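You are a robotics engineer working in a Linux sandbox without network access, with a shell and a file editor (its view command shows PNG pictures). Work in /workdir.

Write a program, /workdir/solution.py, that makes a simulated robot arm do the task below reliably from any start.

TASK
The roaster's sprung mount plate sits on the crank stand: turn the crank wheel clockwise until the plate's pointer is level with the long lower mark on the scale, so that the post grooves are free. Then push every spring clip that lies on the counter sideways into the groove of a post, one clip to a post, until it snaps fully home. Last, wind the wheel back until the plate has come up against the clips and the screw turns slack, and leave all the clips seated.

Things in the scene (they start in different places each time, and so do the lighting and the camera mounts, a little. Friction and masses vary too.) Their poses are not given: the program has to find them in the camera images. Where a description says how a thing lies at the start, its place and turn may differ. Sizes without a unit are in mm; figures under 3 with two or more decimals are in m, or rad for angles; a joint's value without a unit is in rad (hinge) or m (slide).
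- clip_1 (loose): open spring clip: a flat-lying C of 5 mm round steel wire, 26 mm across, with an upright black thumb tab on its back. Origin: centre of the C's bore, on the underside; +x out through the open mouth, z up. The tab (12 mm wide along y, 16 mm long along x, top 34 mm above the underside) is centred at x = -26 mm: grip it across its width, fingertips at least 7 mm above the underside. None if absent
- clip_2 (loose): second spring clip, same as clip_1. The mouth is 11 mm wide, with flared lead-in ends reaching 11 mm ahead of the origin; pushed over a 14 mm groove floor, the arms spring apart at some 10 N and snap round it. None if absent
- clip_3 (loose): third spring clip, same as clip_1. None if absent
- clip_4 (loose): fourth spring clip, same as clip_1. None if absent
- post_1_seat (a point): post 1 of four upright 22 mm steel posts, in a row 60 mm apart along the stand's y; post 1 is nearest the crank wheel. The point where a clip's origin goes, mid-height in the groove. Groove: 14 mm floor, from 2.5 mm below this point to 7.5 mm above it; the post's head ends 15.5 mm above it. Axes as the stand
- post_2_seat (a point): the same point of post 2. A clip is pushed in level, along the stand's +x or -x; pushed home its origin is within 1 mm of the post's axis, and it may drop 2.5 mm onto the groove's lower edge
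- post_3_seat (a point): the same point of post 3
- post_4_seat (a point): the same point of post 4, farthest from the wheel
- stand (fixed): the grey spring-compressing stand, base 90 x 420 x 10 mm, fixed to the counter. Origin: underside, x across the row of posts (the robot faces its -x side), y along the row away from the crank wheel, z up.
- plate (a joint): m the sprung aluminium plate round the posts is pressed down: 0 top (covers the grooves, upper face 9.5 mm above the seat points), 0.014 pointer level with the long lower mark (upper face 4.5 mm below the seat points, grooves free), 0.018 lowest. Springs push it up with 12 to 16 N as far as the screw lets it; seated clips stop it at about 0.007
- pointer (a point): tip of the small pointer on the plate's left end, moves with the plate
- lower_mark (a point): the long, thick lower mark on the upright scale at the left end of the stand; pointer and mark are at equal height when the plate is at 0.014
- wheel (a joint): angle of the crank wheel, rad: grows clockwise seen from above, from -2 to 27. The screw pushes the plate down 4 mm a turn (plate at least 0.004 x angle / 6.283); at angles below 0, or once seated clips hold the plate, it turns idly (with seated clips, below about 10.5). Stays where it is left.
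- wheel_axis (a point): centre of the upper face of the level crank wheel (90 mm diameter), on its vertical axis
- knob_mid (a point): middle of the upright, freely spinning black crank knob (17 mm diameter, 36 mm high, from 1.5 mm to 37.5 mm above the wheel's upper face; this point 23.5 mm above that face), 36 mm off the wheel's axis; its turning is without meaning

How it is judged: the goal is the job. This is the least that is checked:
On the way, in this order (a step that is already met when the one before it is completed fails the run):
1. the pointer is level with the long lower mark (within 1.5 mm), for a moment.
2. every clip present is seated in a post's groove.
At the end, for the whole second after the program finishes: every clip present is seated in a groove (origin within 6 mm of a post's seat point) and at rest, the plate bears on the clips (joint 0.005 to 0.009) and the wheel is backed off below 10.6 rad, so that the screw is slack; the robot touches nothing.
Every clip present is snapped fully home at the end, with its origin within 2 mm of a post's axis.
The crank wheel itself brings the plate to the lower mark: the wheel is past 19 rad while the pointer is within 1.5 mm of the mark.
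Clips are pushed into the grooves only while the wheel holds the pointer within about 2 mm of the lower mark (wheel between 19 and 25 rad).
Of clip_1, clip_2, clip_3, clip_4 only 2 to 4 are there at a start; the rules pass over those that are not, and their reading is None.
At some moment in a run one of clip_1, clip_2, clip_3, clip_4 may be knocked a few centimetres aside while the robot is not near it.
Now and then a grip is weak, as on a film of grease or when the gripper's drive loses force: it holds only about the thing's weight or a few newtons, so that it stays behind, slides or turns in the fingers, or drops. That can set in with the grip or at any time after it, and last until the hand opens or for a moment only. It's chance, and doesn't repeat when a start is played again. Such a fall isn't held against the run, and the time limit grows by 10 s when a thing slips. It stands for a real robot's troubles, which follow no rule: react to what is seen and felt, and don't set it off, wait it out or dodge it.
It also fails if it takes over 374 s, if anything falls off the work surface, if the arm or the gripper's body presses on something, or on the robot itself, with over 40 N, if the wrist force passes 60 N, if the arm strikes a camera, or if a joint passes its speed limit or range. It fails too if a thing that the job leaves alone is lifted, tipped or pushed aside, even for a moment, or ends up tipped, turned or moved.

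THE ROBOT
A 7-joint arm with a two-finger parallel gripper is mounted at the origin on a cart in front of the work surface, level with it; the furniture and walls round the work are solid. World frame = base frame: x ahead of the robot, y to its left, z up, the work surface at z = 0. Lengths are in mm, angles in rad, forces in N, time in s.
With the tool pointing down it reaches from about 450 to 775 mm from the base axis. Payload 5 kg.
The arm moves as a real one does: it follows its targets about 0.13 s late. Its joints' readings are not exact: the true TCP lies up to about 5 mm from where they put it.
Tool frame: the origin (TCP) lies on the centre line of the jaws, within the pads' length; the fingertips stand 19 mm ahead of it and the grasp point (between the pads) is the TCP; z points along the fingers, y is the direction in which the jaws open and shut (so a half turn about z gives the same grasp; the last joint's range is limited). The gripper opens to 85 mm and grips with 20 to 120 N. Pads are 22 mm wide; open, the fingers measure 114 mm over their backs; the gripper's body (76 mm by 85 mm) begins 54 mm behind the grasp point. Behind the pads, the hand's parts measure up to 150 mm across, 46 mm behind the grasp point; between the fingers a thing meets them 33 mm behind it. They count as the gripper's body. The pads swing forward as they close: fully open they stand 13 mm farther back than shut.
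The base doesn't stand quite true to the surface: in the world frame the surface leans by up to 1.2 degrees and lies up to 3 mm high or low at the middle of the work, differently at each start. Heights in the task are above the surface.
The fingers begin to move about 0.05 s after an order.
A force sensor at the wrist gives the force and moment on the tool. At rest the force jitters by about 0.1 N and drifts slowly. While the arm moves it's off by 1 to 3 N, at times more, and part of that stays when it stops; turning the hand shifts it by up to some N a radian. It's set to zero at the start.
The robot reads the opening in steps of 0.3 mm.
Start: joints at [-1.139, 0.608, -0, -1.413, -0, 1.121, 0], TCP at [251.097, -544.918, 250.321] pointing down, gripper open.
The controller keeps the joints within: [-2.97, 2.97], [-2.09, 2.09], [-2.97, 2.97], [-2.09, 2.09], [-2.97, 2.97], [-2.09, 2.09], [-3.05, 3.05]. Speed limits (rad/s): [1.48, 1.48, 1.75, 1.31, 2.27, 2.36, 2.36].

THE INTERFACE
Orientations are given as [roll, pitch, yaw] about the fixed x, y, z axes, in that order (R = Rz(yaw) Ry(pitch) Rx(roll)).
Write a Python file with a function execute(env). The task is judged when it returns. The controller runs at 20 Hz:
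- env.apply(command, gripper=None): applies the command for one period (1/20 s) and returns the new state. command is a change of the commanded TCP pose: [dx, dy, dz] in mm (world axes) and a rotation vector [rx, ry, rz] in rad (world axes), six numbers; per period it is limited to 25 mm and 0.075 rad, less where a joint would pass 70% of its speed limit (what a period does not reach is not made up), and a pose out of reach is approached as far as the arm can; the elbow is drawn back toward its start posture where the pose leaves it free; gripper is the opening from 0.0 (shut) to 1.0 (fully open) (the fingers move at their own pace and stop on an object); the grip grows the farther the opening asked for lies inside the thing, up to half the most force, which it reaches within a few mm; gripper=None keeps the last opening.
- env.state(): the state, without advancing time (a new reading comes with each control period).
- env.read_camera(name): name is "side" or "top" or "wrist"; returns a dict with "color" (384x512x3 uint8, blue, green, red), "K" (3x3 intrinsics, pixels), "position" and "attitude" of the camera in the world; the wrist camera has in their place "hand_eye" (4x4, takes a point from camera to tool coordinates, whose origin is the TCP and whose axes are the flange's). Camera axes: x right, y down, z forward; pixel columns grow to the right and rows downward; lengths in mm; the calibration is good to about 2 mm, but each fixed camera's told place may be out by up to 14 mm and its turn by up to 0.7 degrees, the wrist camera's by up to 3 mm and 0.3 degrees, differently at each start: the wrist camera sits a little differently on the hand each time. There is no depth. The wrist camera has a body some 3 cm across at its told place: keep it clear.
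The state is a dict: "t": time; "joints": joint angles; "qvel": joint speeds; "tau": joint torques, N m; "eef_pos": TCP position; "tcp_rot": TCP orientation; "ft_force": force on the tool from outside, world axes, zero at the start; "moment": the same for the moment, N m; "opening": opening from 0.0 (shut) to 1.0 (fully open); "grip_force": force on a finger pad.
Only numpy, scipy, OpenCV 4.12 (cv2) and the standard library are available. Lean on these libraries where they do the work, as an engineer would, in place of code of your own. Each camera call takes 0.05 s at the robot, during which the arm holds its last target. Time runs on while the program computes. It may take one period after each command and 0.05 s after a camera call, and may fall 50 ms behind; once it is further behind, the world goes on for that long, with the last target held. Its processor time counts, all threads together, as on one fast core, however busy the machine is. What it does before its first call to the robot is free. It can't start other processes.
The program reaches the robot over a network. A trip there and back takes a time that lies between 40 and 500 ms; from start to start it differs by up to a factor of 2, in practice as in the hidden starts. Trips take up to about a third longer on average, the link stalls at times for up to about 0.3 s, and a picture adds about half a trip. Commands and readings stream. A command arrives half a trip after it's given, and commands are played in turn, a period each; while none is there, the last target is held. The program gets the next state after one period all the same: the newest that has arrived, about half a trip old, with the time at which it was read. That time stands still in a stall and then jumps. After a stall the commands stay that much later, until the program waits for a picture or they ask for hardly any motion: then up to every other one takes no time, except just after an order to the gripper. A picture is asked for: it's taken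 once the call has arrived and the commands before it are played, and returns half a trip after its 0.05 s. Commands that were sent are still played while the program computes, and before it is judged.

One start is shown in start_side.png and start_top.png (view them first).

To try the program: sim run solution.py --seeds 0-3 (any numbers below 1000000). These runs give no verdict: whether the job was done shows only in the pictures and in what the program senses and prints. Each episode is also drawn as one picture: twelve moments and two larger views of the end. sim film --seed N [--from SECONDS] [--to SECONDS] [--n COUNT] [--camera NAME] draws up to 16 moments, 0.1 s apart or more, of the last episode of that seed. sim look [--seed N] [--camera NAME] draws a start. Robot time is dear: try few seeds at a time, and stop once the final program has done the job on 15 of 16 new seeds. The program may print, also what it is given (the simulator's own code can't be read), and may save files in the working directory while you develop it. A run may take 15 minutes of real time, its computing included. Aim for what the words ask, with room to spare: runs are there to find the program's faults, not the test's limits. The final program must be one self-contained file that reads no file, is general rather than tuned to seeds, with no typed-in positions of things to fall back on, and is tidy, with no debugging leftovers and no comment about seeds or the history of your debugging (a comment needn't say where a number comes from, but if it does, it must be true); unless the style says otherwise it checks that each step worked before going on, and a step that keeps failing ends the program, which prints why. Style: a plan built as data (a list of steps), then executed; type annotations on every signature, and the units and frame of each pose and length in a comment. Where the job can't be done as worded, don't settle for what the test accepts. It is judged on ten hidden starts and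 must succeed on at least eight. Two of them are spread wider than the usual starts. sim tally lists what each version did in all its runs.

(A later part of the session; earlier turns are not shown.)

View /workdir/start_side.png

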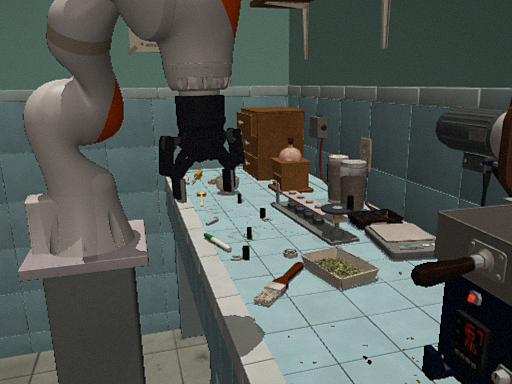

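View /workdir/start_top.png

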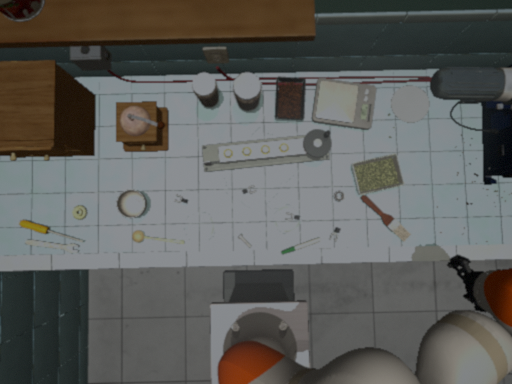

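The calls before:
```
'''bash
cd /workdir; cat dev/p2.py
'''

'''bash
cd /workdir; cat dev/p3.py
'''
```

```text


# ---------------------------------------------------------------------------- the robot

PERIOD = 0.05
TURN_LIMIT = 2.9              # rad the hand may turn either way from facing away from the base
REACH = (420.0, 775.0)        # mm from the base axis


def hand_pose(position: Array, yaw: float, tilt: float = 0.0) -> Pose:
    """Tool pointing down at a world point, x at `yaw`, fingers swung `tilt` away from the camera."""
    return make_pose(position, (np.pi, tilt, yaw))


def reachable_yaw(yaw: float, position: Array, limit: float = TURN_LIMIT) -> float:
    """The hand yaw nearest to `yaw` that the last joint allows at a world point."""
    return bearing(position) + float(np.clip(wrap(yaw - bearing(position)), -limit, limit))


class Robot:
    """Streams smooth motions and keeps track of the commanded pose."""

    def __init__(self, env: Any) -> None:
        self.env = env
        self.state: dict[str, Any] = env.state()
        self.target: Pose = self.tool
        self.yaw, self.tilt = yaw_of(self.target), 0.0
        self.camera_fix: Pose = np.eye(4)     # told tool frame to true tool frame

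    @property
    def tool(self) -> Pose:
        return make_pose(self.state["eef_pos"], self.state["tcp_rot"])

    @property
    def position(self) -> Array:
        """Commanded TCP (mm, world)."""
        return self.target[:3, 3].copy()

    @property
    def force(self) -> Array:
        return np.asarray(self.state["ft_force"])

    @property
    def gap(self) -> float:
        """Opening of the jaws (mm)."""
        return STROKE * self.state["opening"]

    def command(self, position: Array, yaw: float, tilt: float) -> None:
        pose = hand_pose(position, yaw, tilt)
        turn = Rotation.from_matrix(pose[:3, :3] @ self.target[:3, :3].T).as_rotvec()
        self.state = self.env.apply(np.concatenate([position - self.position, turn]))
        self.target, self.yaw, self.tilt = pose, yaw, tilt

    def hold(self, seconds: float) -> None:
        for _ in range(round(seconds / PERIOD)):
            self.state = self.env.apply(np.zeros(6))

    def set_gap(self, gap: float) -> None:
        """Order an opening (mm) without waiting for it."""
        self.state = self.env.apply(np.zeros(6), gripper=gap / STROKE)

    def move(self, position: Array, yaw: float | None = None, tilt: float | None = None,
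             speed: float = 220.0, stop: Callable[[], bool] | None = None) -> bool:
        """Ease to a world point (mm) at a mean speed (mm/s); False if `stop` cut the move short.

        The path is straight, but bends round the base where it would leave the arm's reach.
        """
        start, first_yaw, first_tilt = self.position, self.yaw, self.tilt
        yaw = first_yaw if yaw is None else yaw
        tilt = first_tilt if tilt is None else tilt
        duration = max(np.linalg.norm(position - start) / speed, abs(yaw - first_yaw) / 1.0,
                       abs(tilt - first_tilt) / 0.35, 0.3)
        count = int(np.ceil(duration / PERIOD))
        ramp = np.clip(np.minimum(np.arange(1, count + 1), np.arange(count, 0, -1))
                       / min(7, count / 4), 0, 1)
        nearest = min(np.hypot(*start[:2]), np.hypot(*position[:2]), REACH[0] + 20)
        for share in np.cumsum(ramp) / ramp.sum():
            if stop is not None and stop():
                return False
            point = start + share * (position - start)
            point[:2] *= max(1.0, nearest / np.hypot(*point[:2]))
            self.command(point, first_yaw + share * (yaw - first_yaw), first_tilt + share * (tilt - first_tilt))
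        return True

    def creep(self, position: Array, lead: float, stop: Callable[[], bool]) -> bool:
        """Inch to a world point (mm) where contact is possible; False if `stop` ended it.

        The command never runs more than `lead` mm ahead of the last reading, which bounds the
        force however late the readings are.
        """
        direction = unit(position - self.position)
        while not stop():
            left = (position - self.position) @ direction
            if left < 0.01:
                return True
            room = lead - (self.position - self.tool[:3, 3]) @ direction
            step = np.clip(room, 0.01, min(left, lead / 6))
            self.command(self.position + step * direction, self.yaw, self.tilt)
        return False

    def look(self, camera: str = "wrist", settle: float = 0.4, touching: bool = False) -> View:
        """Come to rest and take a picture; afterwards `state` has caught up with every command.

        In free space the reading then replaces the commanded pose, which drifts off the
        controller's own whenever a joint's speed limit has cut a command short.
        """
        self.hold(settle)
        shot = self.env.read_camera(camera)
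        self.state = self.env.state()
        if not touching and np.abs(self.state["qvel"]).max() < 0.02:
            self.target = self.tool
        if camera == "wrist":
            pose = self.tool @ self.camera_fix @ shot["hand_eye"]
        else:
            pose = make_pose(shot["position"], shot["attitude"])
        return View(shot["color"], np.asarray(shot["K"]), pose)
```

```text


# ---------------------------------------------------------------------------- the job

CLEAR_Z = 115.0               # TCP height (mm, stand frame) at which a held clip clears the knob
GRASP_Z = TIP_SHUT + 9.5      # TCP above the underside of a held clip (mm)
TAB_GAP = 23.0                # opening (mm) for going round a tab
STAGE_X = -58.0               # where a clip waits before its post (mm, stand frame)
RIGHTING_TILT = 0.66          # hand tilt (rad) either way for standing a tipped clip up
TAB_SPOT, LYING_TAB_SPOT = 16, 26   # radius (mm) that holds a tab seen from above
SLACK_ANGLE = 2 * np.pi       # wheel angle (rad) at which the screw is well clear of the plate
HELD_TRAVEL = 7.0             # plate travel (mm) at which seated clips stop it


@dataclass(eq=False)
class Spot:
    """A place to look for a loose clip."""
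    point: Array              # mm, world
    certain: bool = False     # the hand left or lost a clip here


@dataclass
class Job:
    """What is known so far. Points and poses are in the world frame (mm)."""
    robot: Robot
    home: Array                                             # TCP point out of the top camera's way
    stand: Pose = field(default_factory=lambda: np.eye(4))
    top_offset: Array = field(default_factory=lambda: np.zeros(3))   # error of the top camera
    spots: list[Spot] = field(default_factory=list)
    empty_spots: list[Array] = field(default_factory=list)  # spots that held no clip
    clearings: list[Array] = field(default_factory=list)    # points on the counter where clips lay
    lost: int = 0                                           # dropped clips not yet found again
    scanned: bool = False                                   # top picture taken since the last find
    filled: list[float] = field(default_factory=list)       # y of the posts that have their clip
    doubtful: bool = False                                  # a clip may hang on the post in work
    angle: float | None = None                              # wheel angle (rad)
    turned: float = 0.0                                     # clockwise turning so far (rad)
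    knob: float = 0.0                                       # knob direction (rad, world)
    scale_looks: int = 0
    odd_reading: float | None = None                        # unconfirmed scale reading (mm)

    @property
    def yaw(self) -> float:
        return yaw_of(self.stand)

    def at(self, x: float, y: float, z: float) -> Array:
        """World point of a point in the stand frame (mm)."""
        return carry(self.stand, (x, y, z))

    def over(self, point: Array, z: float) -> Array:
        """World point over another one, at a height (mm) in the stand frame."""
        return point + (z - local(self.stand, point)[2]) * Z

    def spot_nearest(self, point: Array) -> Spot:
        return min(self.spots, key=lambda spot: level_distance(spot.point, point))

    def clip_left_here(self) -> None:
        self.spots.append(Spot(self.robot.tool[:3, 3], certain=True))


def within_reach(point: Array) -> Array:
    """The nearest world point (mm) at the same height that the arm reaches pointing down."""
    radius = np.hypot(*point[:2])
    scale = np.clip(radius, *REACH) / radius
    return point * [scale, scale, 1]


def reaching_tilt(point: Array, yaw: float) -> float:
    """Hand tilt (rad) that leans the wrist out far enough to reach a world point (mm) near the base."""
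    shortfall = max(REACH[0] - np.hypot(*point[:2]), 0)
    return float(np.clip(shortfall / (np.linalg.norm(WRIST) * np.cos(yaw - bearing(point))), -0.2, 0.2))


def travel(job: Job, goal: Array, yaw: float, clear_z: float = CLEAR_Z, tilt: float = 0.0,
           stop: Callable[[], bool] | None = None) -> bool:
    """Up, across and down to a world point (mm), crossing no lower than `clear_z` (stand frame)."""
    robot = job.robot
    start, end = (job.over(point, max(clear_z, local(job.stand, point)[2])) for point in (robot.position, goal))
    if start[2] > robot.position[2] + 2 and not robot.move(start, speed=120, stop=stop):
        return False
    if not robot.move(end, reachable_yaw(yaw, goal, np.pi), tilt, stop=stop):
        return False
    return end[2] < goal[2] + 0.01 or robot.move(goal, speed=120, stop=stop)


def look_down(job: Job, point: Array, z: float = CLEAR_Z) -> View:
    """Picture with open jaws from nearly straight above a world point; `z` is in the stand frame."""
    job.robot.set_gap(STROKE)
    travel(job, within_reach(job.over(point, z) - 45 * heading(job.yaw)), job.yaw)
    return job.robot.look()


# ---- survey

def survey(job: Job) -> None:
    """Find the stand and the clips, and calibrate the wrist camera on the gripper's own pads."""
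    robot = job.robot
    travel(job, job.home, bearing(job.home))
    top = robot.look("top", settle=0.2)
    job.stand = from_top = search_stand(top, np.array([sum(REACH) / 2, 0.0]), 300, 560)
    views = [look_down(job, job.at(0, 50, 0), 200)]
    job.stand = search_stand(views[0], job.at(0, 50, 0), 200, 260)
    views += [look_down(job, job.at(0, y, 0)) for y in (150, 10)]

    hand_eye = np.linalg.inv(robot.tool) @ views[-1].pose
    backlit = View(np.max([view.image for view in views], axis=0), views[0].K, hand_eye)
    pads, share = fit_pose([backlit], pad_shape, np.eye(4), (3, 3, 3, 0, 0, 0), (14, 8, 4, 2, 2))
    D('pads', pads[:3, 3], share)
    if share < 0.6:
        raise StepFailed("the pads are not to be seen")
    robot.camera_fix = np.linalg.inv(pads) @ robot.camera_fix
    fix = np.linalg.inv(pads @ hand_eye) @ hand_eye
    views = [replace(view, pose=view.pose @ fix) for view in views[1:]]

    job.stand, share = fit_pose(views, partial(ring_shape, POST_Y, PLATE_TOP_Z), job.stand,
                                (5, 5, 8, 0.02, 0, 0.03), (8, 5, 3, 2))
    D('stand', job.stand[:3, 3], job.yaw, share)
    if share < 0.5:
        raise StepFailed("the rings round the posts are not to be seen")
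    job.top_offset = (job.stand[:3, 3] - from_top[:3, 3]) * [1, 1, 0]
    tabs = search_tabs(top, from_top, TAB_SPOT)
    job.spots = [Spot(tab + job.top_offset) for tab in tabs]
    job.empty_spots = [point + job.top_offset for point in search_tabs(top, from_top, LYING_TAB_SPOT)
                       if all(level_distance(point, tab) > 25 for tab in tabs)]
    D('spots', np.array(tabs) + job.top_offset)


# ---- the crank

def observe_wheel(job: Job) -> Pose:
    """Pose of the wheel's face; brings the wheel angle up to date from where the knob stands."""
    view = look_down(job, job.at(*WHEEL), 130)
    wheel, share = fit_pose([view], hub_shape, job.stand @ make_pose(WHEEL), (3, 3, 0, 0, 0, 0))
    if share < 0.4:
        raise StepFailed("the wheel's hub is not to be seen")
    knob = search_knob(view, wheel)
    if job.angle is None:       # at angle 0 the knob stands on the stand's +x side
        job.angle = wrap(job.yaw - knob)
    else:
        job.angle += wrap(job.knob - knob)
        job.turned += wrap(job.knob - knob)
    D('wheel', local(job.stand, wheel[:3, 3]), share, job.angle, wrap(job.knob - knob))
    job.knob = knob
    return wheel


def crank(job: Job, wheel: Pose, turn: float) -> None:
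    """Take the knob and lead it round by `turn` (rad, clockwise); lets go early if the grip fails.

    The circle's centre, radius and tilt yield to the forces felt, since the arm is stiff.
    """
    robot = job.robot
    centre = carry(wheel, (0, 0, TIP_SHUT + 13))
    robot.set_gap(45)
    grip = centre + KNOB_ARM * heading(job.knob)
    travel(job, job.over(grip, 105), bearing(centre), 105)
    robot.move(grip, tilt=reaching_tilt(centre - (KNOB_ARM + 10) * heading(robot.yaw), robot.yaw), speed=80)
    robot.look()
    rest = robot.force
    robot.set_gap(2 * KNOB_RADIUS - 3.5)
    robot.look(settle=0.6, touching=True)
    held_gap, done, peak = robot.gap, 0.0, 0.0

    count = int(abs(turn) / 1.8 / PERIOD) + 25
    ramp = np.minimum(np.minimum(np.arange(1, count + 1) / 40, np.arange(count, 0, -1) / 10), 1)
    give = np.zeros((2, 3))     # radial and upward offset (mm): mean, cosine and sine part
    for step in turn * ramp / ramp.sum():
        force = robot.force - rest
        peak = max(peak, np.linalg.norm(force))
        if robot.gap < max(held_gap - 1, 2 * KNOB_RADIUS - 2.5) or np.linalg.norm(force) > 36:
            print("The knob slipped or jammed: taking a new grip.")
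            break
        felt_at = heading(bearing(robot.tool[:3, 3] - centre))
        give += np.outer([0.004 * force @ felt_at, 0.0013 * force[2]], [1, *felt_at[:2]])
        done += step
        outward = heading(job.knob - done)
        radial, upward = give @ [1, *outward[:2]]
        robot.command(centre + (KNOB_ARM + radial) * outward + upward * Z, robot.yaw, robot.tilt)
    job.knob, job.angle, job.turned = job.knob - done, job.angle + done, job.turned + done
    robot.hold(0.3)
    robot.set_gap(28)
    robot.hold(0.5)
    D('crank', done, held_gap, peak, give.ravel())
    robot.move(job.over(robot.position, CLEAR_Z), tilt=0.0, speed=120)


def turn_wheel_to(job: Job, goal: float) -> None:
    """Crank until the knob is seen at the wheel angle `goal` (rad)."""
    wheel = observe_wheel(job)
    for _ in range(5):
        if abs(goal - job.angle) < 0.25:
            return
        crank(job, wheel, goal - job.angle)
        wheel = observe_wheel(job)
    raise StepFailed("the wheel does not follow the hand")


def plate_travel(job: Job, expected: float) -> float:
    """Look at the scale from the robot's side and read the plate's travel (mm)."""
    robot = job.robot
    tip = job.at(SCALE_X, POINTER_Y[1], 0)
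    yaw = reachable_yaw(job.yaw + np.pi, tip)
    viewpoint = job.over(tip + (62, 72, 52)[job.scale_looks % 3] * heading(yaw), 70)
    travel(job, within_reach(job.over(viewpoint, CLEAR_Z)), yaw)
    robot.move(within_reach(viewpoint), tilt=0.2)
    view = robot.look()
    robot.move(job.over(robot.position, CLEAR_Z), tilt=0.0)
    job.scale_looks += 1
    return read_scale(view, job.stand, expected)


def lower_plate(job: Job) -> None:
    """Wind down until the scale shows the pointer level with the long mark."""
    turn_wheel_to(job, MARK_TRAVEL / LEAD)
    reading = plate_travel(job, MARK_TRAVEL)
    if abs(reading - MARK_TRAVEL) > 1.2:
        if job.odd_reading is not None and abs(reading - job.odd_reading) < 1:
            job.angle, job.odd_reading = reading / LEAD, None
        else:
            job.odd_reading = reading
        raise StepFailed(f"the pointer is {MARK_TRAVEL - reading:+.1f} mm from the long mark")
    job.scale_looks = 0
    print(f"Wheel at {job.angle:.1f} rad, pointer {MARK_TRAVEL - reading:+.1f} mm from the long mark.")
    # The stand was located by its plate, which may have begun a little below the top.
    job.stand = job.stand @ make_pose(LEAD * max(job.angle - job.turned, 0) * Z)


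def raise_plate(job: Job) -> None:
    """Wind back past the point where the clips stop the plate, and see that they did."""
    turn_wheel_to(job, SLACK_ANGLE)
    reading = plate_travel(job, HELD_TRAVEL)
    if abs(reading - HELD_TRAVEL) > 2:
        raise StepFailed(f"the plate is {reading:.1f} mm down, not against the clips")
    print(f"Wheel at {job.angle:.1f} rad, plate held {reading:.1f} mm down.")


# ---- finding the clips

def inspect_spot(job: Job, spot: Spot) -> list[Pose]:
    """Rough poses of the clips round a spot, the nearest first."""
    view = look_down(job, spot.point)
    centre, clips = job.over(spot.point, -SEAT_HEIGHT), []
    for guess in search_clips(view, centre, 90):
        clip, share = fit_pose([view], clip_shape, guess, (3, 3, 0, 0, 0, 0.1), (4, 3, 2))
        if share > 0.4: D('  cand', clip[:3, 3], share)
        if (share > 0.65 and not on_stand(job.stand, tab_of(clip), 0)
                and all(level_distance(tab_of(clip), tab_of(other)) > 10 for other in clips)):
            clips.append(clip)
    if not clips and (spot.certain or job.lost):
        tipped = search_tipped_clip(view, centre, 110, job.stand)
        clips = [] if tipped is None else [tipped]
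    return sorted(clips, key=lambda clip: level_distance(tab_of(clip), centre))


def rescan(job: Job) -> list[Spot]:
    """Move aside and list, from the top camera, the places where a clip may still lie."""
    travel(job, job.home, bearing(job.home))
    top = job.robot.look("top", settle=0.2)
    tabs = search_tabs(top, make_pose(-job.top_offset) @ job.stand, LYING_TAB_SPOT if job.lost else TAB_SPOT)
    points = [tab + job.top_offset for tab in tabs]
    if job.lost:    # the top camera cannot tell a tab from the stand's dark base
        points += [job.at(-70, y, -SEAT_HEIGHT) for y in (-40, 60, 160)]
    D('rescan', np.array(points))
    return [Spot(point) for point in points
            if all(level_distance(point, empty) > 12 for empty in job.empty_spots)]


def find_loose_clips(job: Job) -> list[Pose]:
    """Rough poses of a loose clip and of its neighbours; none once the counter is seen to be clear."""
    while job.spots or not job.scanned:
        if not job.spots:
            job.spots, job.scanned = rescan(job), True
            continue
        spot = job.spot_nearest(job.robot.position)
        clips = inspect_spot(job, spot)
        if clips:
            job.spots.remove(job.spot_nearest(tab_of(clips[0])))
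            if job.scanned:
                job.lost, job.scanned = max(job.lost - 1, 0), False
            return clips
        job.spots.remove(spot)
        if spot.certain:
            job.lost += 1
        else:
            job.empty_spots.append(spot.point)
    return []


def measure_clip(view: View, guess: Pose, height_leeway: float) -> Pose:
    """Pose of an upright clip from a close picture of its wire; its height may be out (mm)."""
    clip, share = fit_pose([view], wire_shape, guess, (3, 3, height_leeway, 0, 0, 0.1), (8, 5, 3, 2, 2))
    D('  clip', local(guess, clip[:3, 3]), share)
    if share < 0.55:
        raise StepFailed("the clip is not where it should be")
    return clip


def clip_at_post(job: Job, view: View, post: float) -> Pose | None:
    """Pose of the clip on the post at this y (mm, stand frame), snapped home or only hanging there."""
    guesses = (make_pose((0, post, 0)), make_pose((0, post, -1), (0, -0.15, 0)),
               make_pose((-13, post, -1), (0, -0.3, 0)))
    clip, share = max((fit_pose([view], tab_shape, job.stand @ guess, (2, 2, 1, 0, 0.05, 0.05), (8, 5, 3, 2))
                       for guess in guesses), key=lambda fit: fit[1])
    D('  at post', post, local(job.stand, tab_of(clip)), local(job.stand, clip[:3, 3]), share)
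    return clip if share > 0.55 else None


def is_home(job: Job, clip: Pose | None, post: float) -> bool:
    """Whether a clip's tab is as near to the post's axis as only a snapped clip's can be."""
    return clip is not None and level_distance(tab_of(clip), job.at(0, post, 0)) < 32


# ---- handling a clip

def headroom(job: Job, hand: Pose, gap: float, tabs: Sequence[Array]) -> float:
< truncated lines 316-317 >
...2 + 9, TIP_SHUT), (14, gap / 2 + 15, 0), (14, gap / 2 + 33, -24), (14, 66, -72)])
    rims = np.vstack([np.linspace(a, b, 6) for a, b in zip(rims, rims[1:])] + [(38, 43, -54), (45, 45, -150)])
    signs = np.array(list(product((-1, 0, 1), (-1, -0.8, 0.8, 1), (1,))))
    camera = CAMERA_BODY + 17 * np.array(list(product((-1, 1), repeat=3)))
    points = carry(hand, np.vstack([(rims[:, None] * signs).reshape(-1, 3), camera]))
    x, y, z = local(job.stand, points).T
    blocks = STAND_BLOCKS + [(-38, -18, post - 7, post + 7, 34) for post in job.filled]
    discs = [(job.at(*WHEEL), 45, WHEEL[2] + HUB_RISE),
             (job.at(*WHEEL) + KNOB_ARM * heading(job.knob), KNOB_RADIUS, WHEEL[2] + KNOB_SPAN[1]),
             *((tab, 11, TAB_HIGH[2] - SEAT_HEIGHT) for tab in tabs)]
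    rooms = [z[(x > x0 - 2) & (x < x1 + 2) & (y > y0 - 2) & (y < y1 + 2)] - top for x0, x1, y0, y1, top in blocks]
    rooms += [z[np.hypot(*(points - centre)[:, :2].T) < radius + 2] - top for centre, radius, top in discs]
    return float(np.concatenate(rooms).min(initial=100))


def shut_jaws(job: Job, gap: float) -> View:
    """Shut the jaws, which stand `gap` mm open round a tab; a grip felt to be weak is taken anew."""
    robot = job.robot
    for _ in range(3):
        robot.hold(0.15)
        robot.set_gap(0)
        view = robot.look(settle=0.6 + gap / 200, touching=True)
        D('  grip', robot.gap, robot.state['grip_force'], robot.force, robot.tool[:3, 3])
        if robot.gap < 8:
            raise StepFailed("the jaws shut on nothing")
        if robot.state["grip_force"] > 35:
            return view
        print("The grip is weak: taking a new one.")
        robot.set_gap(gap)
        robot.hold(0.5)
    raise StepFailed("the grip stays weak")


def let_go(job: Job, gap: float = TAB_GAP) -> None:
    """Open to `gap` (mm) and draw the fingers straight back."""
    robot = job.robot
    robot.set_gap(gap)
    robot.hold(0.5)
    robot.move(robot.position - 40 * robot.target[:3, 2], speed=100)
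    if robot.tilt:
        robot.move(robot.position + 40 * Z, tilt=0.0)


def feel_down(job: Job, depth: float) -> None:
    """Sink by up to `depth` (mm), until the fingers or the clip in them meet something."""
    robot = job.robot
    robot.look()
    rest = robot.force
    lead = 1.1 if robot.state["grip_force"] > 1 else 0.75     # bare fingertips meet things harder
    if not robot.creep(robot.position - depth * Z, lead, lambda: robot.force[2] - rest[2] > 4):
        robot.look(settle=0.1, touching=True)
        D('  felt', robot.force - rest, robot.tool[:3, 3])
        robot.move(robot.tool[:3, 3])


def carry_clip(job: Job, goal: Array, yaw: float, tilt: float = 0.0) -> None:
    """Carry the held clip to a TCP point (world, mm): low, unless the way leads by the stand."""
    way = local(job.stand, np.linspace(job.robot.position, goal, 20))
    free = way[:, 0].max() < -72 and np.hypot(*(way - WHEEL)[:, :2].T).min() > 128
    if not travel(job, goal, yaw, GRASP_Z if free else CLEAR_Z, tilt, lambda: job.robot.gap < 6):
        raise StepFailed("the clip slipped out of the jaws")


def best_clearing(job: Job, clearings: Sequence[Array], tabs: Sequence[Array],
                  tilts: Sequence[float]) -> tuple[Array, float]:
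    """The point on the counter (world, mm) and hand yaw with most room for these hand tilts."""
    tabs = [*tabs, *(spot.point for spot in job.spots)]

    def merit(choice: tuple[Array, float]) -> float:
        point, yaw = choice
        hands = [hand_pose(point + 25 * Z, yaw, tilt) for tilt in tilts]
        room = min(headroom(job, hand, TAB_GAP, tabs) for hand in hands)
        stretch = min(np.linalg.norm(carry(hand, WRIST) - SHOULDER) for hand in hands)
        outlying = max(abs(hand_part[1]) for hand in hands for hand_part in (hand[:3, 3], carry(hand, CAMERA_BODY)))
        spacing = min((level_distance(point, tab) for tab in tabs), default=np.inf)
        return (min(room, 20) + min(stretch - REACH[0] - 15, 0) + min(spacing - 60, 0)
                - 0.02 * outlying - abs(wrap(yaw - job.yaw)))

    return max(product(clearings, np.radians(np.arange(0.0, 360.0, 15.0))), key=merit)


def put_down(job: Job, tabs: Sequence[Array] = ()) -> None:
    """Stand a badly held, roughly upright clip on a clear part of the counter."""
    point, yaw = best_clearing(job, job.clearings, tabs, [0.0])
    carry_clip(job, point + (GRASP_Z + 15) * Z, yaw)
    feel_down(job, 17)


def grip_beside(job: Job, clip: Pose, tabs: Sequence[Array]) -> tuple[int, float]:
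    """Grip the tab of a clip however it lies, across whichever sides leave the hand room.

    Returns the clip axis (0 to 2) that lies along the jaws, and the opening (mm) that frees it.
    """
    robot = job.robot
    floor = job.over(tab_of(clip), -SEAT_HEIGHT)[2]
    for axis, shift, side in product((1, 0, 2), (0, -6, 6), (-1, 1)):
        gap = (TAB_HIGH - TAB_LOW)[axis] + 13
        yaw = bearing(clip[:3, axis]) + side * np.pi / 2
        grip = carry(clip, TAB_MIDDLE + (0 if axis == 2 else 4) * Z) + shift * heading(yaw)
        grip[2] = floor + TIP_SHUT + 4
        if abs(clip[2, axis]) < 0.6 and headroom(job, hand_pose(grip, yaw), gap, tabs) > 0:
            break
    else:
        raise StepFailed("a clip lies where the hand has no room")
    D('  beside', axis, shift, side, local(job.stand, grip))
    robot.set_gap(gap)
    travel(job, grip + 45 * Z, yaw)
    seen, share = fit_pose([robot.look()], clip_shape, clip, (2, 2, 2, 0.03, 0.03, 0.03), (8, 5, 3, 2))
    D('  refit', tab_of(seen) - tab_of(clip), share)
    if share > 0.5:
        grip[:2] += (tab_of(seen) - tab_of(clip))[:2]
    robot.move(grip + 3 * Z, speed=50)
    feel_down(job, 12)
    robot.move(robot.position + 4 * Z)
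    shut_jaws(job, gap)
    return axis, gap


def rearrange(job: Job, clip: Pose, tabs: Sequence[Array]) -> None:
    """Take a tipped or hemmed-in clip to a clearing, and stand it up there.

    The hand grips it leaning one way, leans as far the other way, and lets it settle.
    """
    robot = job.robot
    tipped = clip[2, 2] < 0.8
    axis, gap = grip_beside(job, clip, tabs)
    floor = robot.position - (TIP_SHUT + 4) * Z
    clip = make_pose((floor[2] - lowest_point(clip)) * Z) @ clip
    held = np.linalg.inv(robot.target) @ clip
    lean = float(np.copysign(RIGHTING_TILT, held[0, 2])) if tipped and axis != 2 else 0.0
    point, yaw = best_clearing(job, job.clearings or [floor], tabs, [lean, -lean])
    D('  clearing', point, yaw, lean)
    carry_clip(job, point + (TIP_SHUT + 8) * Z, yaw)
    feel_down(job, 7)
    if lean:
        def pivot(height: float, tilt: float) -> Array:
            """TCP point (world, mm) that puts the pads' front part at a height over the clearing."""
            return point + height * Z - 11 * hand_pose(point, robot.yaw, tilt)[:3, 2]

        robot.set_gap(gap)
        robot.hold(0.5)
        clip = robot.target @ held
        robot.move(robot.position + 4 * Z)
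        robot.move(pivot(19, lean), tilt=lean)
        feel_down(job, 3)
        robot.move(robot.position + 0.5 * Z)
        shut_jaws(job, gap)
        held = np.linalg.inv(robot.target) @ clip
        robot.move(pivot(52, lean), speed=60)
        robot.move(pivot(52, -lean), tilt=-lean)
        robot.move(robot.position + (point[2] + 6 - lowest_point(robot.target @ held)) * Z, speed=50)
        feel_down(job, 10)
    let_go(job, gap + 4)


def grasp_clip(job: Job, clip: Pose) -> Pose:
    """Shut the jaws on a clip's tab, camera on the mouth's side. Returns the pose clip to tool."""
    robot = job.robot
    robot.set_gap(TAB_GAP)
    tilt = reaching_tilt(tab_of(clip), yaw_of(clip))
    tcp = np.array([TAB_X + TIP_SHUT * tilt, 0, GRASP_Z + PAD_HALF_WIDTH * abs(tilt) / 2])   # mm, clip frame
    travel(job, carry(clip, tcp + 38 * Z), yaw_of(clip), tilt=tilt)
    clip = measure_clip(robot.look(), clip, 3)
    grasp = carry(clip, tcp)
    robot.move(grasp + 30 * Z, robot.yaw + wrap(yaw_of(clip) - robot.yaw))
    robot.move(grasp, speed=60)
    clip = measure_clip(shut_jaws(job, TAB_GAP), clip, 1)
    job.clearings.append(carry(clip, TAB_X * X))
    return np.linalg.inv(robot.tool) @ clip


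def push_home(job: Job, post: float, held: Pose) -> None:
    """From the waiting place, push the held clip (`held`: clip to tool) onto a post."""
    robot = job.robot
    view = robot.look()
    clip = measure_clip(view, robot.tool @ held, 0)
    if abs(local(robot.tool @ held, clip[:3, 3])[0]) > 0.5:
        raise StepFailed("the clip has shifted in the jaws")
    if abs(local(clip, carry(robot.tool, TIP_SHUT * Z))[0] - TAB_X) > 4:
        raise StepFailed("the pads are not on the middle of the tab")
    stand, share = fit_pose([view], partial(ring_shape, [post], PLATE_TOP_Z - MARK_TRAVEL), job.stand,
                            (3, 3, 0, 0, 0, 0), (6, 4, 2, 2))
    D('  post', local(job.stand, stand[:3, 3]), share, held[:3, 3])
    if share < 0.62:
        job.doubtful = True
        raise StepFailed("the post is not to be seen, or is not free")
    seat = stand @ make_pose(post * Y)
    home, forward = robot.tool[:3, 3] + seat[:3, 3] - clip[:3, 3], seat[:3, 0]
    waiting, rest = robot.position, robot.force

    def resisted(limit: float) -> bool:
        return bool(np.linalg.norm(robot.force - rest) > limit)

    robot.move(home - 21 * forward, speed=60)
    robot.hold(0.25)
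    if robot.creep(home - 1.5 * forward, 3.0, lambda: resisted(16) or robot.gap < 6):
        robot.creep(home + 3 * forward, 2.0, partial(resisted, 8))
    short = tab_shortfall(robot.look(settle=0.2, touching=True), seat)
    D('  push', (robot.tool[:3, 3] - home) @ seat[:3, :3], (robot.force - rest) @ seat[:3, :3], short, robot.gap)
    if short > 2 or (home - robot.tool[:3, 3]) @ forward > 3 or robot.gap < 6:
        robot.move(waiting, speed=30)
        robot.look(settle=0.6)
        job.doubtful = robot.gap < 6
        raise StepFailed("the clip did not snap home")
    robot.move(robot.tool[:3, 3] - 0.5 * forward)


@contextmanager
def handling(job: Job) -> Iterator[None]:
    """If handling a clip fails, note where to look for it and get the hand clear."""
    try:
        yield
    except StepFailed:
        job.clip_left_here()
        let_go(job, max(job.robot.gap + 10, TAB_GAP))
        raise


def settle_doubt(job: Job, post: float) -> None:
    """Look at a post after a failed push: accept a snapped clip, take off one that only hangs."""
    robot = job.robot
    clip = clip_at_post(job, look_down(job, job.at(TAB_X, post, 0), 100), post)
    if clip is not None:    # not dropped after all
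        job.spots = [spot for spot in job.spots if not (spot.certain and on_stand(job.stand, spot.point, 45))]
    if is_home(job, clip, post):
        job.filled.append(post)
    elif clip is not None:
        with handling(job):
            robot.set_gap(TAB_GAP)
            travel(job, job.over(tab_of(clip), 19), job.yaw, 60)
            shut_jaws(job, TAB_GAP)
            robot.move(robot.position - 42 * job.stand[:3, 0] + 2 * Z, speed=30)
            put_down(job)
        job.clip_left_here()
        let_go(job)
    job.doubtful = False


def graspable_clip(job: Job) -> tuple[Pose, list[Array]] | None:
    """An upright loose clip with room for the hand and its neighbours' tabs (world, mm), if any is left."""
    for _ in range(4):
        clips = find_loose_clips(job)
        if not clips:
            return None
        clip, tabs = clips[0], [tab_of(other) for other in clips[1:]]
        hand = hand_pose(carry(clip, (TAB_X, 0, GRASP_Z)), yaw_of(clip))
        if clip[2, 2] > 0.8 and headroom(job, hand, TAB_GAP, tabs) > 0:
            return clip, tabs
        print("A clip lies tipped over or hemmed in: moving it.")
        with handling(job):
            rearrange(job, clip, tabs)
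        job.clip_left_here()
    raise StepFailed("a clip will not stand up")


def fill_post(job: Job, post: float) -> None:
    """Take a loose clip, if any is left, and snap it onto the post at this y (mm, stand frame)."""
    robot = job.robot
    if job.doubtful:
        settle_doubt(job, post)
    found = None if post in job.filled else graspable_clip(job)
    if found is None:
        return
    clip, tabs = found
    with handling(job):
        held = grasp_clip(job, clip)
        ahead = hand_pose(np.zeros(3), job.yaw, robot.tilt)[:3, :3] @ held[:3, 3]
        carry_clip(job, job.at(STAGE_X, post, 0) - ahead, job.yaw, robot.tilt)
        try:
            push_home(job, post, held)
        except StepFailed:
            if robot.gap > 6:
                put_down(job, tabs)
            raise
        robot.set_gap(TAB_GAP + 5)
        if not is_home(job, clip_at_post(job, robot.look(settle=0.7), post), post):
            job.doubtful = True
            raise StepFailed("the clip did not stay on the post")
    job.filled.append(post)
    robot.move(robot.position + 40 * Z, speed=100)


def check_clips(job: Job) -> None:
    """See that no clip has gone missing and that each is still on its post."""
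    if job.lost or len(job.filled) < 2:
        raise StepFailed("a clip is nowhere to be found")
    for first in range(0, len(job.filled), 2):
        posts = job.filled[first:first + 2]
        view = look_down(job, job.at(TAB_X, float(np.mean(posts)), 0), 100)
        if not all([is_home(job, clip_at_post(job, view, post), post) for post in posts]):
            raise StepFailed("a clip has left its post")


def withdraw(job: Job) -> None:
    """End well above the work, at rest."""
    job.robot.move(job.over(job.robot.position, 180))
    job.robot.look()


# ---------------------------------------------------------------------------- the plan

@dataclass(frozen=True)
class Step:
    """An action that checks its own result and raises StepFailed if that is wrong."""
    name: str
    action: Callable[[Job], None]
    tries: int = 2


PLAN: list[Step] = [
    Step("find the stand and the clips", survey),
    Step("wind the plate down to the long mark", lower_plate, tries=5),
    *(Step(f"put a clip on post {number}", partial(fill_post, post=POST_Y[number - 1]), tries=5)
      for number in (4, 3, 2, 1)),
    Step("check the clips", check_clips),
    Step("wind the plate back against the clips", raise_plate, tries=3),
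    Step("check the clips under load", check_clips),
    Step("withdraw", withdraw),
]


def run_step(job: Job, step: Step) -> bool:
    for attempt in range(1, step.tries + 1):
        try:
            step.action(job)
            return True
        except StepFailed as reason:
            print(f"{step.name}, try {attempt} of {step.tries}: {reason}")
    return False


def execute(env: Any) -> None:
    robot = Robot(env)
    job = Job(robot, home=robot.position)
    for step in PLAN:
        if not run_step(job, step):
            print(f"Stopped: could not {step.name}.")
            withdraw(job)
            return
    print(f"Done: {len(job.filled)} clips seated, the plate against them, the screw slack.")
```

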